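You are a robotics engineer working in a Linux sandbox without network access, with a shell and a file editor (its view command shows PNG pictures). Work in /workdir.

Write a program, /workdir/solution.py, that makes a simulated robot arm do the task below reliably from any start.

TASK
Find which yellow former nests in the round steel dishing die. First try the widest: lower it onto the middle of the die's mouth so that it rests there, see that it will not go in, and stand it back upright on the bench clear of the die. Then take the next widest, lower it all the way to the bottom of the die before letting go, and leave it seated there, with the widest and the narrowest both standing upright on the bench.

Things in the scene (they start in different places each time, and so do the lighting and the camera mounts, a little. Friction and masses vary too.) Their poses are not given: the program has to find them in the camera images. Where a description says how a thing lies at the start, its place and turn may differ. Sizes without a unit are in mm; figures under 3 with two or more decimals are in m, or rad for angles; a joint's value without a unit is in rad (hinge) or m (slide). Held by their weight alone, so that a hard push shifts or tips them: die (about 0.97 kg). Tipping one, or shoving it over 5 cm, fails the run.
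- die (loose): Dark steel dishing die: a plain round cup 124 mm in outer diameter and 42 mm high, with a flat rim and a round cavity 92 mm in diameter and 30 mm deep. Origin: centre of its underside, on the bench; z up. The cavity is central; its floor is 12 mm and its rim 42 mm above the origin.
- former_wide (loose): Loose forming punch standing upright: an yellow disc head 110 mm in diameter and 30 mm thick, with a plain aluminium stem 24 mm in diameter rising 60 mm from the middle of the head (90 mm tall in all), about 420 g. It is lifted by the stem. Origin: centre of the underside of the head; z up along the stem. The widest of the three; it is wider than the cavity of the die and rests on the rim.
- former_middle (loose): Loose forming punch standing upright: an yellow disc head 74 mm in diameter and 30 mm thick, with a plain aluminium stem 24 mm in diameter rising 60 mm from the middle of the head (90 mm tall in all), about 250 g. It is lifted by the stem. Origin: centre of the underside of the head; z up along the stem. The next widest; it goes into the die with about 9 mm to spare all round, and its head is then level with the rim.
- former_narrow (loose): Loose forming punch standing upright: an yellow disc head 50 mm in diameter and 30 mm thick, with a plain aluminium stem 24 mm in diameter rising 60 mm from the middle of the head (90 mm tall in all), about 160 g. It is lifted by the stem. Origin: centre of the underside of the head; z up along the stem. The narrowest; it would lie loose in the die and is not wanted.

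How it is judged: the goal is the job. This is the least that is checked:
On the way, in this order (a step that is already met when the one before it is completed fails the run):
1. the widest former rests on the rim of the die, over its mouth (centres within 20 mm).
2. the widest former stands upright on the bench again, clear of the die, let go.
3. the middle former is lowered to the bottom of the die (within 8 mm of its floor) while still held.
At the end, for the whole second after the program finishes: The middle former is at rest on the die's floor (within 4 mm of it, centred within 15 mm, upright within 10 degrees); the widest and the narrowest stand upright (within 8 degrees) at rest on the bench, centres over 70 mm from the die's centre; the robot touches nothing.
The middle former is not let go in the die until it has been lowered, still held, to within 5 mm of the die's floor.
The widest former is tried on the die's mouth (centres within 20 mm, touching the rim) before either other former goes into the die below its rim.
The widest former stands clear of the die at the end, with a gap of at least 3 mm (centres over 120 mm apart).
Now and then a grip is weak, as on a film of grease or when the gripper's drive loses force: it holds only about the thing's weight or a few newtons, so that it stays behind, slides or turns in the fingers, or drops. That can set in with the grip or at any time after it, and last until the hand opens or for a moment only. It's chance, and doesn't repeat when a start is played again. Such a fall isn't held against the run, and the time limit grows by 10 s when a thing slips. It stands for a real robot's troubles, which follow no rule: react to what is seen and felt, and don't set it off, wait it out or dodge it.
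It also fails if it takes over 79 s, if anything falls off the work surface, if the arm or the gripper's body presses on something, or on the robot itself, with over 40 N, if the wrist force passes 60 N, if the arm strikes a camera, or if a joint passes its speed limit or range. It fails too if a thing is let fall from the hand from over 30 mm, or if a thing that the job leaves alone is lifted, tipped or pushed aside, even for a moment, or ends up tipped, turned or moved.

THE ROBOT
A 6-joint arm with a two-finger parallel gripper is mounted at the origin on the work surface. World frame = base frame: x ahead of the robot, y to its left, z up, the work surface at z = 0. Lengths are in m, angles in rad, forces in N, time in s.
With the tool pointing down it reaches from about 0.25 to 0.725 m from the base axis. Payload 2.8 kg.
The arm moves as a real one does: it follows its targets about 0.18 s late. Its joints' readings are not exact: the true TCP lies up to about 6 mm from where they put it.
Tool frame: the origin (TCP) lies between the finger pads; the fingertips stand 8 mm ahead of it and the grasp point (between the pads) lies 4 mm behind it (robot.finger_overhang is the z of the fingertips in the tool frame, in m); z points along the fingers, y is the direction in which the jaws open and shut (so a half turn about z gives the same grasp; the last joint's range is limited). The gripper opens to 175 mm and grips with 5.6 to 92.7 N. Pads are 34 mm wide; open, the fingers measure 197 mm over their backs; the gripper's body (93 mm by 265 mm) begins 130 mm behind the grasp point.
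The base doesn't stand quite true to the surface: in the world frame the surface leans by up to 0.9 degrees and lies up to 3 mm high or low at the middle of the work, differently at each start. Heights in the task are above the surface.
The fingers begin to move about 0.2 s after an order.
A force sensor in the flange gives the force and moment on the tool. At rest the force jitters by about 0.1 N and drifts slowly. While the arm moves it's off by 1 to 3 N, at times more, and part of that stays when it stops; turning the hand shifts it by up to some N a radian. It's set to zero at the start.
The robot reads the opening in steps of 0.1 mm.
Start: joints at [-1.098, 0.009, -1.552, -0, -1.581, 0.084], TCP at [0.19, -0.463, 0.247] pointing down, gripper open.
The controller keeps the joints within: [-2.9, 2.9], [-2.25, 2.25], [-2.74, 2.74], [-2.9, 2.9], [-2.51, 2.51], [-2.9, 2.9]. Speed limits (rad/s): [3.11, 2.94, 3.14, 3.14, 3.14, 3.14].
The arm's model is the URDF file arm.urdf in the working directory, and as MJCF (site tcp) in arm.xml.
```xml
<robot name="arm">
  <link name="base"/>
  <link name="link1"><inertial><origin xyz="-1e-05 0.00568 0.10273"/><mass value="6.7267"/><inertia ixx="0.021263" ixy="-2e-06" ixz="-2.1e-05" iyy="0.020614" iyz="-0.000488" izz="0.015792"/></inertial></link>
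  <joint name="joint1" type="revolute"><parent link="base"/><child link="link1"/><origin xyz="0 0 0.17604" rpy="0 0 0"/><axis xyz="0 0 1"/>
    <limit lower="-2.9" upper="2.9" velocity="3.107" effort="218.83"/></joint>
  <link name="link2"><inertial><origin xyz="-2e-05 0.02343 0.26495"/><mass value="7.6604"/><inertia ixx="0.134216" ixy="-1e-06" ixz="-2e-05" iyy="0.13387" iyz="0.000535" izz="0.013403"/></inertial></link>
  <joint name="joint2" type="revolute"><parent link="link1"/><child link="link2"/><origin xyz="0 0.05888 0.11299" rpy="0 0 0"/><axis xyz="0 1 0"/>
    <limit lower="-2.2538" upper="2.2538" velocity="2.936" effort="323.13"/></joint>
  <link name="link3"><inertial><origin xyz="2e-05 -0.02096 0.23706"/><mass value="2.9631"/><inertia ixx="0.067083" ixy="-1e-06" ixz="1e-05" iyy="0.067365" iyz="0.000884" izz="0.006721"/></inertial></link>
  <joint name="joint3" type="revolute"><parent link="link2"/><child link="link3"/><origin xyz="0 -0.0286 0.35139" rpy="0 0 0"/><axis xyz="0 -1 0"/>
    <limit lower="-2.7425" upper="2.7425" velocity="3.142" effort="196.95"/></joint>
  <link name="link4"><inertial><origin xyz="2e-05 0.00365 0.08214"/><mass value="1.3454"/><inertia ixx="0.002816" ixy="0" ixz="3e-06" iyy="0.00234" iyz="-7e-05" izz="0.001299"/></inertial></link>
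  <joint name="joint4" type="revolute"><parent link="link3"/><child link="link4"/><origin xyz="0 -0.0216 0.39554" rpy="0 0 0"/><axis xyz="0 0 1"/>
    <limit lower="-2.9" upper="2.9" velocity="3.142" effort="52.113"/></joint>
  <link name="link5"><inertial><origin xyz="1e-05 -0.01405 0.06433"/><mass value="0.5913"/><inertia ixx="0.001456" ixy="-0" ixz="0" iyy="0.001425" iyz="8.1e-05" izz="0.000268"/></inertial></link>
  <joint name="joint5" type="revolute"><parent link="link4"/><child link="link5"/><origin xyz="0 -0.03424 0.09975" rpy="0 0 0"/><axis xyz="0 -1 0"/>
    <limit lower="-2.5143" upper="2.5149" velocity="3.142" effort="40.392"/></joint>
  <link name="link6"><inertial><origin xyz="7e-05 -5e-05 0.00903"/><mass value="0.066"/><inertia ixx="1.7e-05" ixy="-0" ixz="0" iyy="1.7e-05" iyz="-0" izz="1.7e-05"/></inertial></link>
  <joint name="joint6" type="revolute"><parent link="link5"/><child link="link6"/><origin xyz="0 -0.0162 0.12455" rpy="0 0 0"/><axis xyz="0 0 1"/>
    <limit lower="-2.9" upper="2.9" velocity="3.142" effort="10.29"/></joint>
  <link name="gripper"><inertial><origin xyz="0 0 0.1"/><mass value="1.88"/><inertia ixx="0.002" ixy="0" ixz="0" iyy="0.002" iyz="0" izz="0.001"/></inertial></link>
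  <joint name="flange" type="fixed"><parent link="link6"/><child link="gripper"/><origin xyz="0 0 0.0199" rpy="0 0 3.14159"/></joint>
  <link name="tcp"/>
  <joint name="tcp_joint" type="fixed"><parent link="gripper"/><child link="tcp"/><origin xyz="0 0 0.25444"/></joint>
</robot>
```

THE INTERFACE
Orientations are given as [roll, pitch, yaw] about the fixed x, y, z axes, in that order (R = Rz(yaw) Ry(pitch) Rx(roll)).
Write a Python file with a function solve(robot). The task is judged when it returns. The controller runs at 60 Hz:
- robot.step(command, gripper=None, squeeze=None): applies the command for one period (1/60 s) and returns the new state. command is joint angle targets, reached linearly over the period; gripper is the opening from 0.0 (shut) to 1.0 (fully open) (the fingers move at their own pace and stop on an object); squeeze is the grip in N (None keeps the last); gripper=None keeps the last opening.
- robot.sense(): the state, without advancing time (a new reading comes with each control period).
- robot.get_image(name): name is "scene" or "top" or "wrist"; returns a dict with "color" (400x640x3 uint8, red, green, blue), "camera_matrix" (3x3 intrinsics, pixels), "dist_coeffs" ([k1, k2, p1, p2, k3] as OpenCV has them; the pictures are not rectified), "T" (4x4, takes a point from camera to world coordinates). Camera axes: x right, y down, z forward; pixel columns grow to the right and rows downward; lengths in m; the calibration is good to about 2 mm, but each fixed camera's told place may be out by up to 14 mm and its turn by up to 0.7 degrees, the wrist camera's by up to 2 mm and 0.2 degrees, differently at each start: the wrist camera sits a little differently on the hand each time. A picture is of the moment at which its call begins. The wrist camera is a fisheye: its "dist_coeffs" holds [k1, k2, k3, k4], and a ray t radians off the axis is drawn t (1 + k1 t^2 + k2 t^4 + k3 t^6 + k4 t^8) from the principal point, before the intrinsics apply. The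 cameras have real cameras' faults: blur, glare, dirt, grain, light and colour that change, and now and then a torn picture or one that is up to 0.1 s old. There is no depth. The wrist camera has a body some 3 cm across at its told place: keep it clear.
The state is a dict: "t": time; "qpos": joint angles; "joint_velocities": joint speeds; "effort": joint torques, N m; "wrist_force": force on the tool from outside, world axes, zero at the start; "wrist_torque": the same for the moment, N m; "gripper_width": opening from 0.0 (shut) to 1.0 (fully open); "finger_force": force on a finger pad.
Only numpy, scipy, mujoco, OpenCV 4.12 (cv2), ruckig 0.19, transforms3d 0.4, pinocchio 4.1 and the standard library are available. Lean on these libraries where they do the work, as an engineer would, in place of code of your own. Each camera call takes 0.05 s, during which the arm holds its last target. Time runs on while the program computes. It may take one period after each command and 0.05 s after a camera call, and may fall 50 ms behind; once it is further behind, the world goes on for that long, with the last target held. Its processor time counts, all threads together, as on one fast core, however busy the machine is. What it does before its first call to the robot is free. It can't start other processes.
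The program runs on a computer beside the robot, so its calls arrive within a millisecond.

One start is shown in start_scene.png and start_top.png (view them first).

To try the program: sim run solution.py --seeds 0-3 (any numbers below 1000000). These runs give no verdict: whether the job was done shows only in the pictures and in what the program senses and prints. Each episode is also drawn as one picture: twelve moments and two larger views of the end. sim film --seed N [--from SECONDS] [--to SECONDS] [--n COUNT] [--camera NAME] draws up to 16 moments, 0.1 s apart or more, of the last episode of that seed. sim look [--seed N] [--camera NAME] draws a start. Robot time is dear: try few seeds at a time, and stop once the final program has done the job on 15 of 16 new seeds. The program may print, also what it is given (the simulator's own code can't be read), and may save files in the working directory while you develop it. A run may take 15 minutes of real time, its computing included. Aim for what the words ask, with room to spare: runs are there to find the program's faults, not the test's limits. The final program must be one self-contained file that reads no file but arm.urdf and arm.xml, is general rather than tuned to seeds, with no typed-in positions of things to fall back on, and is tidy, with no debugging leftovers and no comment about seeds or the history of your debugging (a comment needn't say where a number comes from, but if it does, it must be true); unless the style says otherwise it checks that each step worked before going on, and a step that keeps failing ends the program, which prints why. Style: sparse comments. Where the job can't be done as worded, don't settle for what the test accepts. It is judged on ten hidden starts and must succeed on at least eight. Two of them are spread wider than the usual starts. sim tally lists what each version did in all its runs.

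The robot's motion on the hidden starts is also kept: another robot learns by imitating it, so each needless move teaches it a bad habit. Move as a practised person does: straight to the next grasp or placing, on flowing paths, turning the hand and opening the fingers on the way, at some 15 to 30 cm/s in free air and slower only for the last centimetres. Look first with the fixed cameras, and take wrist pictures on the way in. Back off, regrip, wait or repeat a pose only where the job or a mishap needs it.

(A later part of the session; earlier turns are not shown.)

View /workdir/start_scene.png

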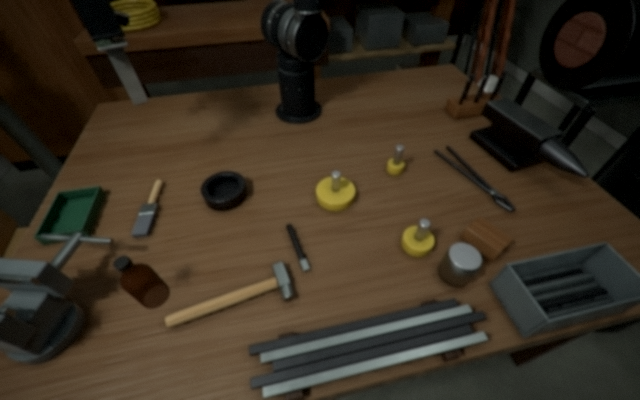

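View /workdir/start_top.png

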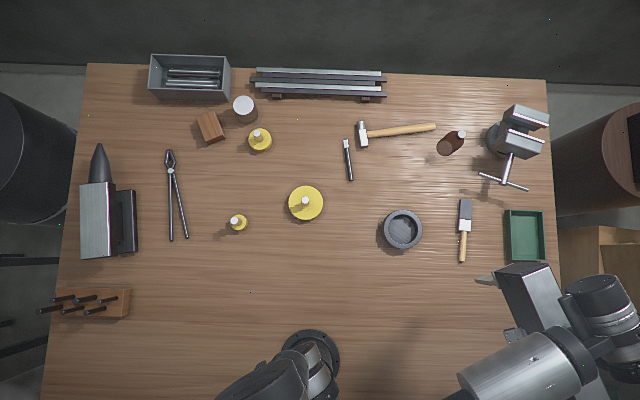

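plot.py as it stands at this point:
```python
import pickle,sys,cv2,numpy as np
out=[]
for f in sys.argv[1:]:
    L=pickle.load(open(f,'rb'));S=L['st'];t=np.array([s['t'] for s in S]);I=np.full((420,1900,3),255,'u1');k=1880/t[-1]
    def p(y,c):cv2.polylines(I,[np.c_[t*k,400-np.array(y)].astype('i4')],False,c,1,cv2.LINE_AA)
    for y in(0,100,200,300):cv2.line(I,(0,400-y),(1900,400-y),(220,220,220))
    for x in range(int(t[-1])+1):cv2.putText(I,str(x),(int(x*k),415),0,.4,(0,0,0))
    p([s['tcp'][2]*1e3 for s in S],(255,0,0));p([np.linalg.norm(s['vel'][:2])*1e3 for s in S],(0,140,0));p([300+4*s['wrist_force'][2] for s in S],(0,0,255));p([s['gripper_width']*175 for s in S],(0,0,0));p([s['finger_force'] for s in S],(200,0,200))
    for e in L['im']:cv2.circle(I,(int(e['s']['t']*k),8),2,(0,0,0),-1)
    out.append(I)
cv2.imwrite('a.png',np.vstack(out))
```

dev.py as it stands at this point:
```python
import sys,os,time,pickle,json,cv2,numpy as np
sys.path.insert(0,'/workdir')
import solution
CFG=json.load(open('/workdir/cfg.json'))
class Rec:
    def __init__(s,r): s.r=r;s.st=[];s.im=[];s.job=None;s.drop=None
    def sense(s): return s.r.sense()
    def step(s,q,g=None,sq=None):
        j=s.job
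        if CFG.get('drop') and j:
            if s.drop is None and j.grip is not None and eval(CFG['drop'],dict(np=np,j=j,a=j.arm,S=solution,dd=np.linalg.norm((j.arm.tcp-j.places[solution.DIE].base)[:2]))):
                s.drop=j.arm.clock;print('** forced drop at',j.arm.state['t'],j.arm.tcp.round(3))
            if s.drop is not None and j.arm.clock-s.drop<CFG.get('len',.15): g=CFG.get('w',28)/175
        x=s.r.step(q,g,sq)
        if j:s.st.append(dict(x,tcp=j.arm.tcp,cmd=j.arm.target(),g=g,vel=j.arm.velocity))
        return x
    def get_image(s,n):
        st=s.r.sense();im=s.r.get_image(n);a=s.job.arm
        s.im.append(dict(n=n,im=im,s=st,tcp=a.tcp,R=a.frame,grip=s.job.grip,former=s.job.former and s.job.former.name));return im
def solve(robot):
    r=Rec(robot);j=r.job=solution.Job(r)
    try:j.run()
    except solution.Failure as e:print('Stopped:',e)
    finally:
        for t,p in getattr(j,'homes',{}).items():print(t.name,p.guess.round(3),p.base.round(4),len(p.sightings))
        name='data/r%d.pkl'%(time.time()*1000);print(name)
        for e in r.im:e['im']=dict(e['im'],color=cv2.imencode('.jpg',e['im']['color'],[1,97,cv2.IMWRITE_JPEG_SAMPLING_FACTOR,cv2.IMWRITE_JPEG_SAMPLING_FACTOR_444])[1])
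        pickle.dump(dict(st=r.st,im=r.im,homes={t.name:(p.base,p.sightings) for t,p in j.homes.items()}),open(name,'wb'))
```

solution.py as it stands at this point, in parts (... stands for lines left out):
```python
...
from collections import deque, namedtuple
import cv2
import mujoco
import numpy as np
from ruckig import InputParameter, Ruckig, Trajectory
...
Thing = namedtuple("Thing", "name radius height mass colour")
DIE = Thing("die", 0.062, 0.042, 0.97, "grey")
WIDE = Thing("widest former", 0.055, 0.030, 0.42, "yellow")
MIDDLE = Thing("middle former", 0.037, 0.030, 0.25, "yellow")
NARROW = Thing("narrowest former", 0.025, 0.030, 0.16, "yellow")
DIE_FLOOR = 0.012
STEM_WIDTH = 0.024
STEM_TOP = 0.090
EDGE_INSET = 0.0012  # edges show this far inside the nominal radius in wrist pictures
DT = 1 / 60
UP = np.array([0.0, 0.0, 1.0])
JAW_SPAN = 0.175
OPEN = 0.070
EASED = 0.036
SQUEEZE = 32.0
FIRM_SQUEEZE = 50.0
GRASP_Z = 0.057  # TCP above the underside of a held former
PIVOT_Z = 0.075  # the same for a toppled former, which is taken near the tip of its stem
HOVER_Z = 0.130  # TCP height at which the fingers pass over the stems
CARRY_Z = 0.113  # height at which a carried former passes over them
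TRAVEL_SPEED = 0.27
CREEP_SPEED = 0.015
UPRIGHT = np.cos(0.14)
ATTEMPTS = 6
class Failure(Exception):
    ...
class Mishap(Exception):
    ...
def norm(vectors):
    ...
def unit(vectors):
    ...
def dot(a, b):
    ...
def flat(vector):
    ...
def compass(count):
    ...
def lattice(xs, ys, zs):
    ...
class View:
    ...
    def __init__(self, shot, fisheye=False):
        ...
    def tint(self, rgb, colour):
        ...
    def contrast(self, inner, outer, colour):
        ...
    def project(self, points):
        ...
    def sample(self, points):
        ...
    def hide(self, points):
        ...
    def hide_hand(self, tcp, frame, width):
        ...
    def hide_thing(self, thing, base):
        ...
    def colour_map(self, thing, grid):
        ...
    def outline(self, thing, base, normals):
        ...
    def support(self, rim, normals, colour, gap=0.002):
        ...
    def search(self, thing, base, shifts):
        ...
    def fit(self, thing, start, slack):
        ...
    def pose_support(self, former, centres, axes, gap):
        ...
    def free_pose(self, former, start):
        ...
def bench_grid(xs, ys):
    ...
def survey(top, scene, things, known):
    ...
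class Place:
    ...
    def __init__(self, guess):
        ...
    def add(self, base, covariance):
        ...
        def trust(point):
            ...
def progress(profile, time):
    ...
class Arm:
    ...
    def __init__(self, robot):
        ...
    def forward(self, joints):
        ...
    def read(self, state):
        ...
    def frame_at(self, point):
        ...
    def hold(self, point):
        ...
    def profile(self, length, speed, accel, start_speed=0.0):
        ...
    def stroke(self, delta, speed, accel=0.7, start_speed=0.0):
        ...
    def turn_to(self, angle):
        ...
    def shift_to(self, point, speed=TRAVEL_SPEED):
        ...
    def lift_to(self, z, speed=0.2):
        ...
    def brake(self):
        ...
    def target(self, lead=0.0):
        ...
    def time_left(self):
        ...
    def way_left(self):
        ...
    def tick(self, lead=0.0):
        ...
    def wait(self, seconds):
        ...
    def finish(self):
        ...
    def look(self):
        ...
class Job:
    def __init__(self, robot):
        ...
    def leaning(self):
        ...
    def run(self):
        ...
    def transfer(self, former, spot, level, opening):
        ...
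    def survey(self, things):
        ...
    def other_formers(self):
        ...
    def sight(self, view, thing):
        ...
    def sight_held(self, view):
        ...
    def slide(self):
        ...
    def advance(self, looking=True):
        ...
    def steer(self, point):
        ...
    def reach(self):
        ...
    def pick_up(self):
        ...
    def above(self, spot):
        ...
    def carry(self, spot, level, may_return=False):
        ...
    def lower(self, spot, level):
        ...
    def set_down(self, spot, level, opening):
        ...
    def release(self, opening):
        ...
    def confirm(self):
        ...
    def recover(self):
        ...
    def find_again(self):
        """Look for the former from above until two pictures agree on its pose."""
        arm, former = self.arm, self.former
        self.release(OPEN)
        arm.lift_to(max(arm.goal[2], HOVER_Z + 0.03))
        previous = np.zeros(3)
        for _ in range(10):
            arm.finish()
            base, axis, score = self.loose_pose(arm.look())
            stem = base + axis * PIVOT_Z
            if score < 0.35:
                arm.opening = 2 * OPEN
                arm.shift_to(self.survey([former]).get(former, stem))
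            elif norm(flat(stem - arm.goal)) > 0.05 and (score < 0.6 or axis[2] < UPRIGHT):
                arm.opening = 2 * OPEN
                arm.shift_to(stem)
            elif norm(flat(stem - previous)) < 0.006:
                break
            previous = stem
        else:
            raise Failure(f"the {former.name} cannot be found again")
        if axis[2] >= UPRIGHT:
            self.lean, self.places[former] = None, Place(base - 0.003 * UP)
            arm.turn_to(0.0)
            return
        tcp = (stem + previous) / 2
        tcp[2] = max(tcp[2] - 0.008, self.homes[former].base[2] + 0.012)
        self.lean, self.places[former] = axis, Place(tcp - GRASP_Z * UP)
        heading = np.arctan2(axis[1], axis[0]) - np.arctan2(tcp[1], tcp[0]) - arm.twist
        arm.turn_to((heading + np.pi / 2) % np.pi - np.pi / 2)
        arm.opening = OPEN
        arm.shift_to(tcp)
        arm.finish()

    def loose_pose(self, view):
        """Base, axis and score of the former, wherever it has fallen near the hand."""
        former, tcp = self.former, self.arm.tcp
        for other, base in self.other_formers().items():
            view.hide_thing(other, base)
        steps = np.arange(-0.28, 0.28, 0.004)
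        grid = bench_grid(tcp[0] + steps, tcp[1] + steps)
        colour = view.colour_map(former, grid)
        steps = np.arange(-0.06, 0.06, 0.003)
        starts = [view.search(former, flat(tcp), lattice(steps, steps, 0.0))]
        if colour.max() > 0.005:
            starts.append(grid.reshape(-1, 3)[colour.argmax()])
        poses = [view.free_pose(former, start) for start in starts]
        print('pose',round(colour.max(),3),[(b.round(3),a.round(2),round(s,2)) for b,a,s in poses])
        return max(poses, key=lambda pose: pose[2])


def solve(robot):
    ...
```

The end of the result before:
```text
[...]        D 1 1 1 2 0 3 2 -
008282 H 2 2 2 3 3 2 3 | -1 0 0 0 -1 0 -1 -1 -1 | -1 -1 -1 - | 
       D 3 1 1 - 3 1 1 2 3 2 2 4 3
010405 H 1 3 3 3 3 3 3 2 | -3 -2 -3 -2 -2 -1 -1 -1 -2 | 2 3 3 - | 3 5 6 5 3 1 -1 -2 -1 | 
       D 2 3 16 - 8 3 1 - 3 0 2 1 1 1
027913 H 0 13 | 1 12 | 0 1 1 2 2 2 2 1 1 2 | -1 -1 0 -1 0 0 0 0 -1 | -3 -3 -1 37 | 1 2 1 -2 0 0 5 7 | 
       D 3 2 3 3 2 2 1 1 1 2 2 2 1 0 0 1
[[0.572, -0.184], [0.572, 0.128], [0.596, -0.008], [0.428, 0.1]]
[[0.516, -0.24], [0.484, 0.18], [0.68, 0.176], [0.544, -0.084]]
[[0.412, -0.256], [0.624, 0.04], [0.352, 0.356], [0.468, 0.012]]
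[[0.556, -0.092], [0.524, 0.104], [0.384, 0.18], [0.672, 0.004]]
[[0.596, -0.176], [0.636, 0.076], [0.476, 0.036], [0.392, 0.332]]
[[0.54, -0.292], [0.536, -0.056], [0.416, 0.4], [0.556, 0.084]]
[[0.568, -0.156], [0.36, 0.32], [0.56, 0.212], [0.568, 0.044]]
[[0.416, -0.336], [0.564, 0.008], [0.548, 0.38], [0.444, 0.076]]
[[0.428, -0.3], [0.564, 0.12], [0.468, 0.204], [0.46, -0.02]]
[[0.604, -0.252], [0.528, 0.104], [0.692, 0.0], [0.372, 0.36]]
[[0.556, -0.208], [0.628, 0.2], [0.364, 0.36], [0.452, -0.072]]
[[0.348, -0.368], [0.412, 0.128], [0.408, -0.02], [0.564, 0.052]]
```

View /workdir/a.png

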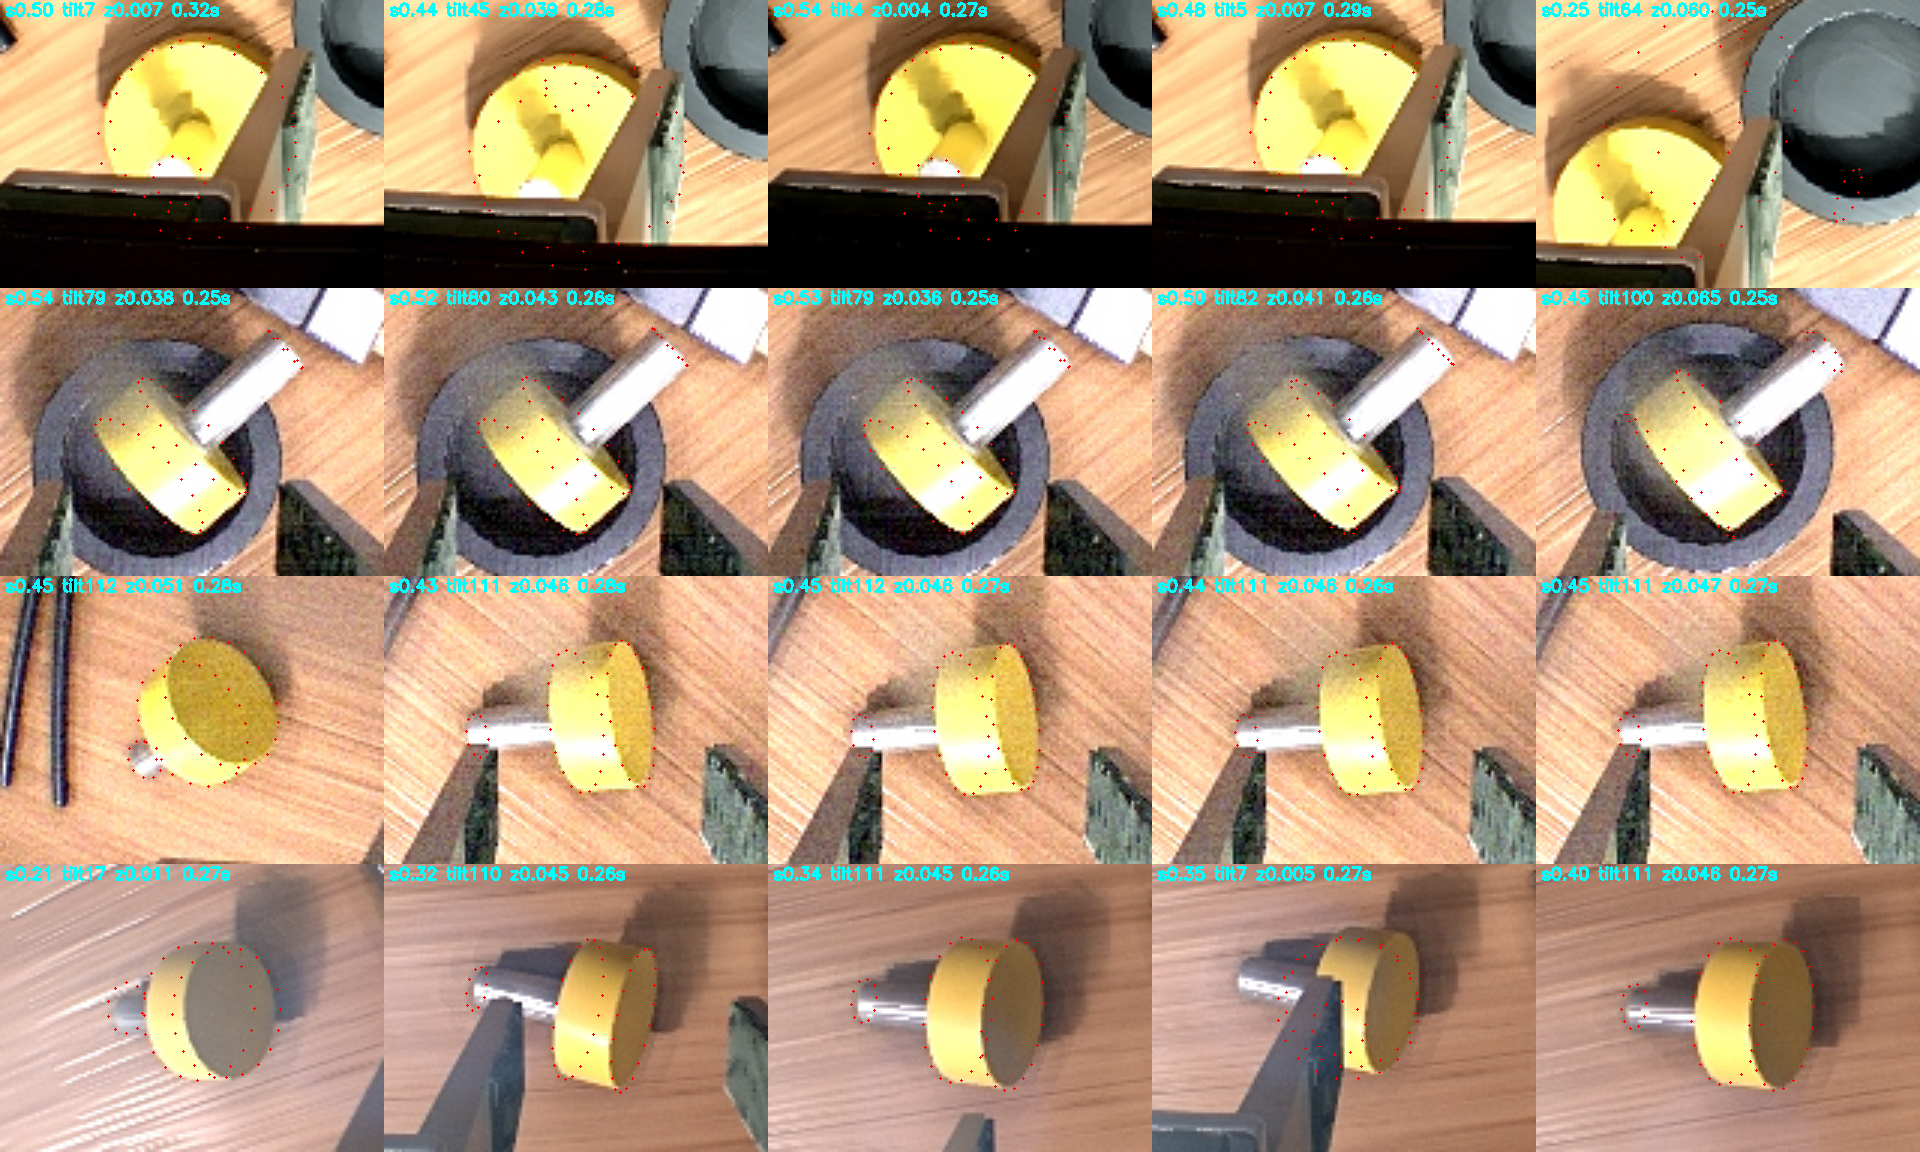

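```bash
cd /workdir; python - <<'E'
s=open('solution.py').read()
s=s.replace("if score < 0.35:","if score < 0.2:").replace("elif norm(flat(stem - previous)) < 0.006:","elif score > 0.3 and norm(flat(stem - previous)) < 0.006:")
s=s.replace("print('pose',round(colour.max(),3),[(b.round(3),a.round(2),round(s,2)) for b,a,s in poses])","b,a,s=max(poses, key=lambda pose: pose[2]);print('pose',self.arm.state['t'],b.round(3),a.round(2),round(s,2))")
open('solution.py','w').write(s)
E
sed -i 's/^import solution/import solution/' dev.py
echo '{"drop":"(j.former.name[0]==\"m\" and j.arm.tcp[2]>.15 and np.linalg.norm(a.velocity[:2])>.12)"}' > cfg.json; sim run dev.py --seeds 6,9 | grep -v 'former \[\|confirm'
echo '{"drop":"(j.former.name[0]==\"m\" and dd<.11)"}' > cfg.json; sim run dev.py --seeds 7 | grep -v 'former \[\|confirm'
```

```text
seed 6: ran (28.82 s, 0.72 s of it while the program computed)
  peaks (forces smoothed over 0.04 s; joint_speed as a share of its limit): {'wrist_N': 35.05, 'joint_speed': 0.21}
  printed:
    contact 7.19 0.0103 [1, 2, 7, 6, 6, 5, 6]
    The widest former rests on the rim and will not go in.
    contact 12.19 -0.003 [-2, -2, -3, -3, -2, -1, -1, -2]
    The widest former stands on the bench again.
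    ** forced drop at 16.8583 [0.544 0.364 0.161]
    17.3 s, middle former: it slipped out of the fingers.
    pose 17.9083 [0.492 0.303 0.002] [ 0.03 -0.02  1.  ] 0.55
    pose 19.5833 [0.494 0.301 0.006] [ 0.01 -0.    1.  ] 0.58
    contact 26.09 0.0048 [0, 1, 5, 1, 1, 4, -6, -2, 3, 1]
    The middle former is seated in the die.
    die [ 0.416 -0.336  0.   ] [ 4.176e-01 -3.214e-01  4.000e-04] 12
    data/r1799225228615.pkl
seed 9: ran (53.63 s, 1.13 s of it while the program computed)
  peaks (forces smoothed over 0.04 s; joint_speed as a share of its limit): {'wrist_N': 10.4, 'joint_speed': 0.44}
  printed:
    contact 7.72 0.004 [3, 3, 2, 3, 2, 3, 3]
    The widest former rests on the rim and will not go in.
    contact 12.82 -0.0039 [0, 0, 0, -1, 0, -1, -1, -1]
    The widest former stands on the bench again.
    ** forced drop at 16.8417 [ 0.669 -0.018  0.159]
    17.3 s, middle former: it slipped out of the fingers.
    pose 17.8917 [ 0.623 -0.089  0.014] [0.32 0.21 0.93] 0.2
    pose 19.6 [ 0.615 -0.073  0.037] [ 0.11 -0.95  0.3 ] 0.17
    pose 21.0167 [ 0.626 -0.103  0.046] [ 0.19  0.91 -0.38] 0.26
    pose 22.575 [ 0.626 -0.101  0.045] [ 0.2   0.91 -0.36] 0.34
    33.9 s, middle former: it was not felt to land.
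    38.5 s, middle former: it was not felt to land.
    43.0 s, middle former: it was not felt to land.
    47.6 s, middle former: it was not felt to land.
    52.2 s, middle former: it was not felt to land.
    Stopped: moving the middle former went wrong 6 times
    die [ 0.604 -0.252  0.   ] [ 0.5902 -0.2533 -0.002 ] 6
    data/r1799225244263.pkl
seed 6 drawn, picture: /workdir/pics/film_29_6.png
seed 9 drawn, picture: /workdir/pics/film_29_9.png
2 run
seed 7: stopped at 31.80 s: the force at the wrist passed 60 N (31.8 s, 1.06 s of it while the program computed)
  peaks (forces smoothed over 0.04 s; joint_speed as a share of its limit): {'wrist_N': 60.47, 'joint_speed': 0.44}
  printed:
    contact 8.89 0.0028 [1, 1, 2, 2, 2, 2, 2, 1]
    The widest former rests on the rim and will not go in.
    contact 14.36 -0.002 [-1, 0, 0, -1, 0, 0, 0, 0, 0]
    The widest former stands on the bench again.
    ** forced drop at 19.3583 [ 0.555 -0.039  0.172]
    19.8 s, middle former: it slipped out of the fingers.
    pose 20.975 [ 0.559 -0.137  0.056] [-0.19 -0.98 -0.04] 0.67
    pose 22.2917 [ 0.558 -0.138  0.04 ] [-0.18 -0.98  0.12] 0.65
    26.7 s, middle former: the fingers did not close on its stem.
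    pose 27.925 [ 0.558 -0.14   0.037] [-0.3  -0.94  0.15] 0.6
    pose 28.4167 [ 0.558 -0.14   0.037] [-0.3  -0.94  0.15] 0.59
    31.8 s, middle former: the fingers did not close on its stem.
    die [ 0.568 -0.156  0.   ] [ 0.5592 -0.1473 -0.0014] 9
    data/r1799225275249.pkl
seed 7 drawn, picture: /workdir/pics/film_30_7.png
1 run
```

```bash
cd /workdir; python plot.py data/r1799225228615.pkl data/r1799225244263.pkl data/r1799225275249.pkl; sim film --seed 9 --from 24 --to 34 --n 16;  sim film --seed 7 --from 24.5 --to 28 --n 12 --camera wrist; python - <<'E'
import pickle
L=pickle.load(open('data/r1799225275249.pkl','rb'))
for s in L['st'][::3]:
    if 25.5<s['t']<27.2 or 31<s['t']:print('%.2f z%.3f'%(s['t'],s['tcp'][2]),s['wrist_force'].round(1),'%.1f %.1f'%(s['gripper_width']*175,s['finger_force']))
L=pickle.load(open('data/r1799225228615.pkl','rb'))
for s in L['st']:
    if 6.9<s['t']<7.3:print('%.2f z%.4f %.4f'%(s['t'],s['tcp'][2],s['cmd'][2]),s['wrist_force'].round(1))
E
```

View /workdir/a.png

```text
picture: /workdir/pics/part_0_9.png
picture: /workdir/pics/part_1_7.png
25.52 z0.076 [ 0.4 -1.2  0.7] 70.0 0.0
25.57 z0.072 [ 0.  -1.3  1. ] 70.0 0.0
25.62 z0.069 [ 0.5 -1.3  0.6] 70.0 0.0
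25.68 z0.065 [ 0.4 -1.   0.8] 70.0 0.0
25.73 z0.061 [ 0.2 -1.4  0.5] 70.0 0.0
25.77 z0.058 [-0.2 -1.1  0.1] 70.0 0.0
25.82 z0.054 [-0.  -1.1 -0.3] 70.0 0.0
25.88 z0.051 [ 0.4 -0.6 -0.5] 70.0 0.0
25.93 z0.048 [ 0.2 -1.1 -0.7] 70.0 0.0
25.98 z0.046 [-1.3 -0.3 10.1] 70.0 5.3
26.02 z0.045 [-3.1 -0.  14.1] 70.0 6.6
26.07 z0.045 [-4.2  0.5 13.7] 70.0 6.5
26.12 z0.045 [-1.3 -0.3 24.3] 64.8 12.2
26.18 z0.046 [-0.5  0.6 33.4] 62.9 16.6
26.23 z0.046 [-0.8  0.8 34.2] 62.9 16.9
26.27 z0.046 [-0.9  1.  34. ] 62.8 17.0
26.32 z0.046 [-1.1  1.  33.8] 62.8 17.0
26.38 z0.046 [-1.2  0.9 34.2] 62.8 17.0
26.43 z0.046 [-1.1  0.7 34. ] 62.8 17.0
26.48 z0.046 [-1.2  0.8 34.1] 62.8 17.0
26.52 z0.046 [-1.1  1.1 34.1] 62.8 17.0
26.57 z0.046 [-0.7  1.1 33.9] 62.8 17.0
26.62 z0.046 [-1.1  1.1 34.2] 62.8 17.0
26.68 z0.046 [-1.   1.1 33.8] 62.8 17.0
26.73 z0.046 [-8.1  1.5 55.8] 38.4 28.2
26.77 z0.046 [ 4.4 -0.7 41.6] 23.5 58.5
26.82 z0.046 [-2.2  2.2 41.5] 23.5 58.9
26.88 z0.046 [-2.2  1.7 41.5] 23.5 58.7
26.93 z0.046 [11.  -2.2 22.7] 28.9 11.5
26.98 z0.047 [ 7.5 -1.9 10.4] 39.1 5.4
27.02 z0.047 [ 0.6 -1.7 -1.5] 50.9 0.0
27.07 z0.048 [-0.5 -0.8 -2.6] 62.3 0.0
27.12 z0.052 [-0.  -2.  -1.8] 67.3 0.0
27.18 z0.059 [-0.7 -1.8 -1.9] 69.1 0.0
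31.02 z0.046 [-1.4 -0.8 40.6] 70.0 20.6
31.07 z0.045 [-4.2  0.1 42.7] 70.0 21.3
31.12 z0.045 [-6.5  1.  43.6] 70.0 21.6
31.18 z0.045 [-7.7  1.3 44.4] 70.1 22.0
31.23 z0.045 [-13.3  -1.3  49.6] 67.8 26.3
31.27 z0.045 [-13.3   1.2  55.4] 64.8 27.4
31.32 z0.045 [-14.6   2.5  57.1] 64.7 28.4
31.38 z0.045 [-14.9   2.9  57. ] 64.7 28.4
31.43 z0.045 [-15.    2.4  57.1] 64.7 28.4
31.48 z0.045 [-14.7   2.7  57.1] 64.7 28.4
31.52 z0.045 [-14.5   2.6  56.9] 64.7 28.4
31.57 z0.045 [-14.8   2.7  57. ] 64.7 28.4
31.62 z0.045 [-14.6   2.5  57.2] 64.7 28.4
31.68 z0.045 [-14.7   2.3  56.5] 64.7 28.4
31.73 z0.045 [-14.5   2.6  56.8] 64.7 28.4
31.77 z0.045 [-14.4   2.6  56.8] 64.7 28.4
6.91 z0.1227 0.1069 [-2.1 -0.5 -5.8]
6.92 z0.1207 0.1064 [-1.7  0.1 -4.9]
6.94 z0.1189 0.1060 [-1.6  0.8 -5.2]
6.96 z0.1172 0.1056 [-1.8  0.4 -5.1]
6.97 z0.1157 0.1053 [-2.1  0.3 -5.2]
6.99 z0.1142 0.1050 [-2.4  0.2 -5.5]
7.01 z0.1129 0.1048 [-2.7  0.5 -5.5]
7.03 z0.1118 0.1045 [-2.5  0.4 -5.6]
7.04 z0.1107 0.1043 [-2.5  0.3 -5.4]
7.06 z0.1098 0.1040 [-7.5  3.3 28. ]
7.08 z0.1091 0.1091 [-5.   3.9 32.6]
7.09 z0.1091 0.1091 [-6.7  6.4 35.5]
7.11 z0.1090 0.1091 [-7.4  6.9 35.6]
7.12 z0.1090 0.1091 [-7.3  6.7 35.2]
7.14 z0.1090 0.1091 [-7.3  6.8 35.1]
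7.16 z0.1090 0.1091 [-7.3  6.8 35. ]
7.17 z0.1090 0.1091 [-7.6  6.5 35.5]
7.19 z0.1090 0.1091 [-7.6  6.9 35.3]
7.21 z0.1090 0.1091 [-8.   6.7 33.9]
7.22 z0.1090 0.1091 [-7.3  5.9 31.2]
7.24 z0.1090 0.1091 [-6.8  4.9 29.5]
7.26 z0.1090 0.1091 [-7.1  5.  28.4]
7.28 z0.1090 0.1091 [-6.8  5.  28.1]
7.29 z0.1091 0.1091 [-7.1  5.2 28.2]
```

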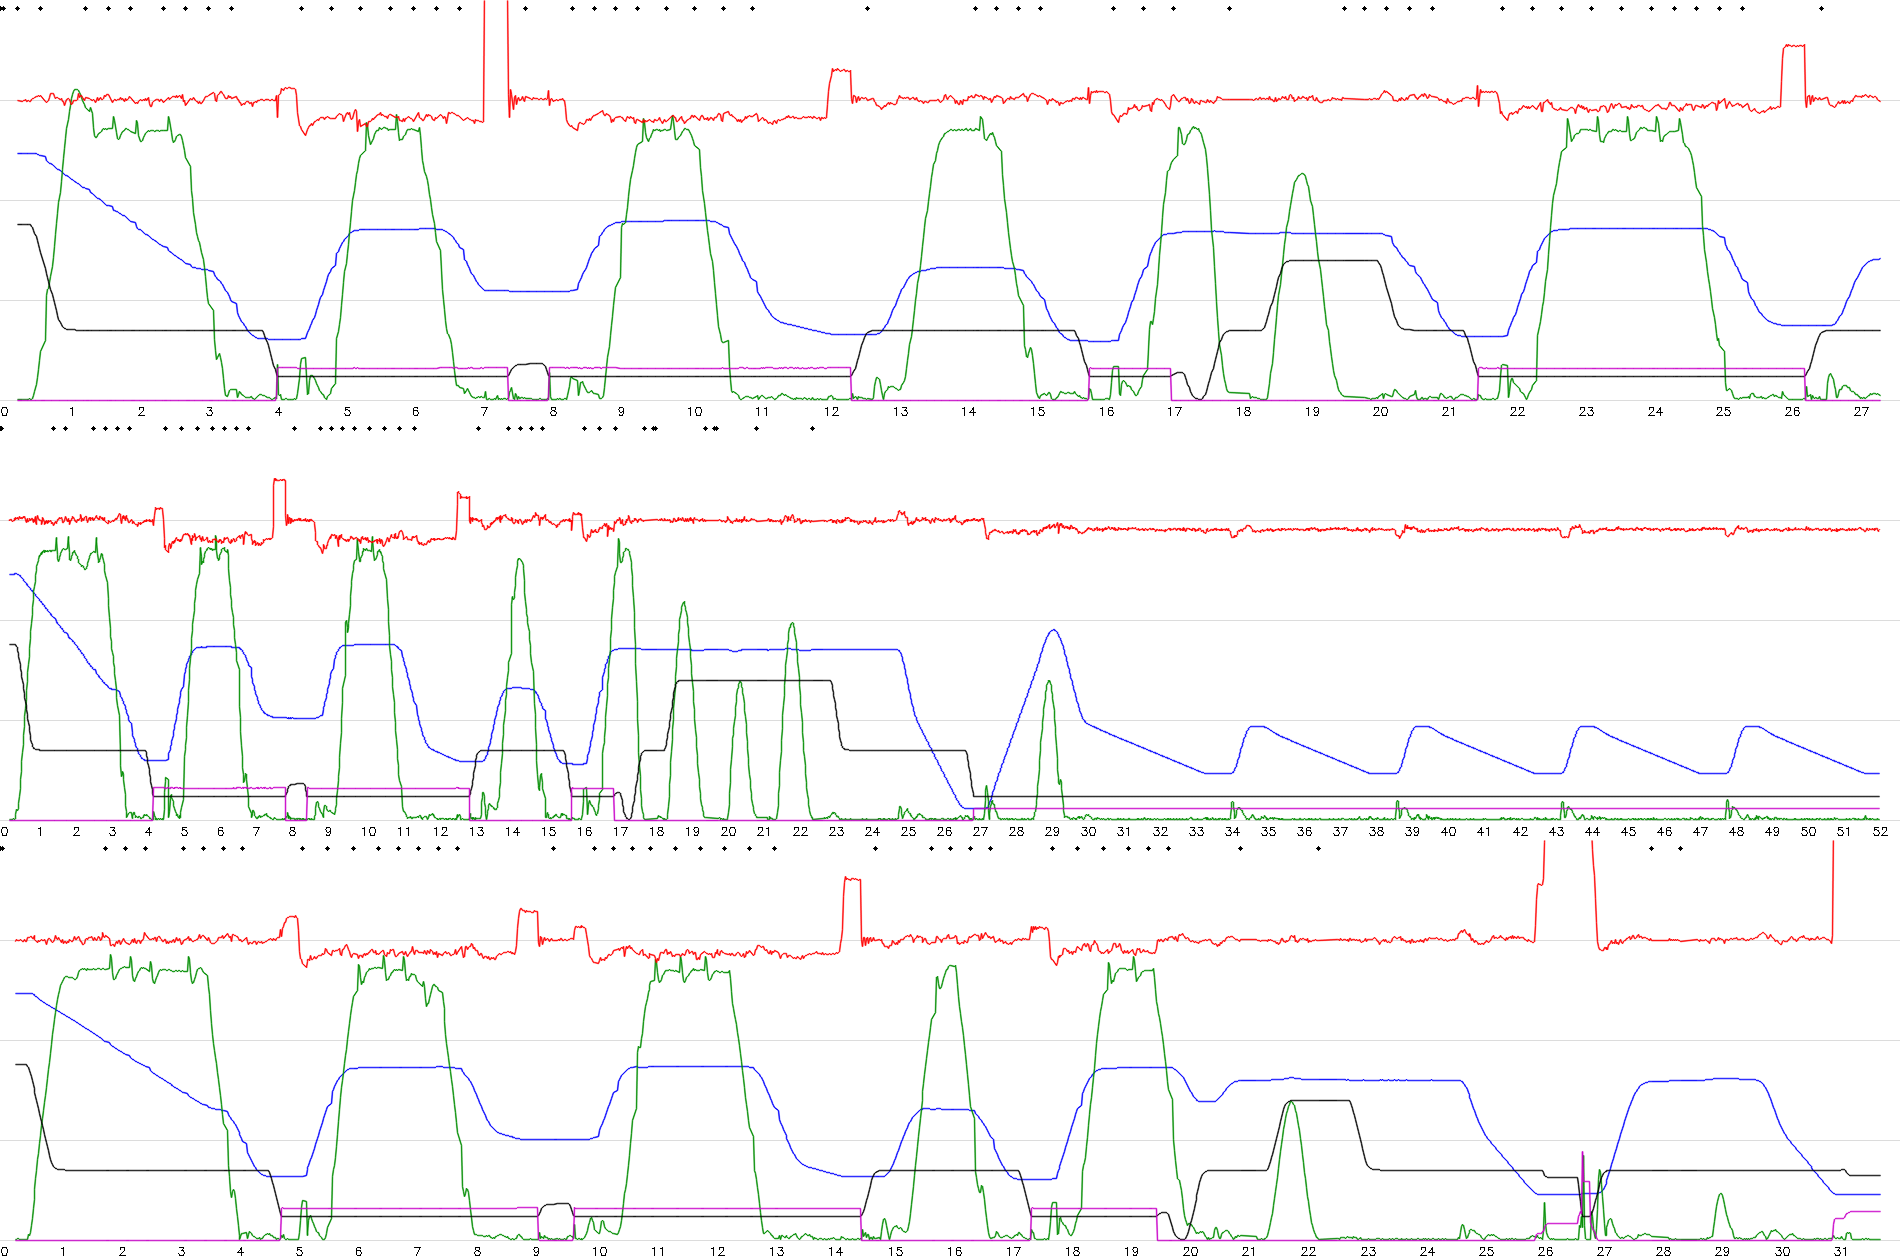

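View /workdir/pics/part_0_9.png

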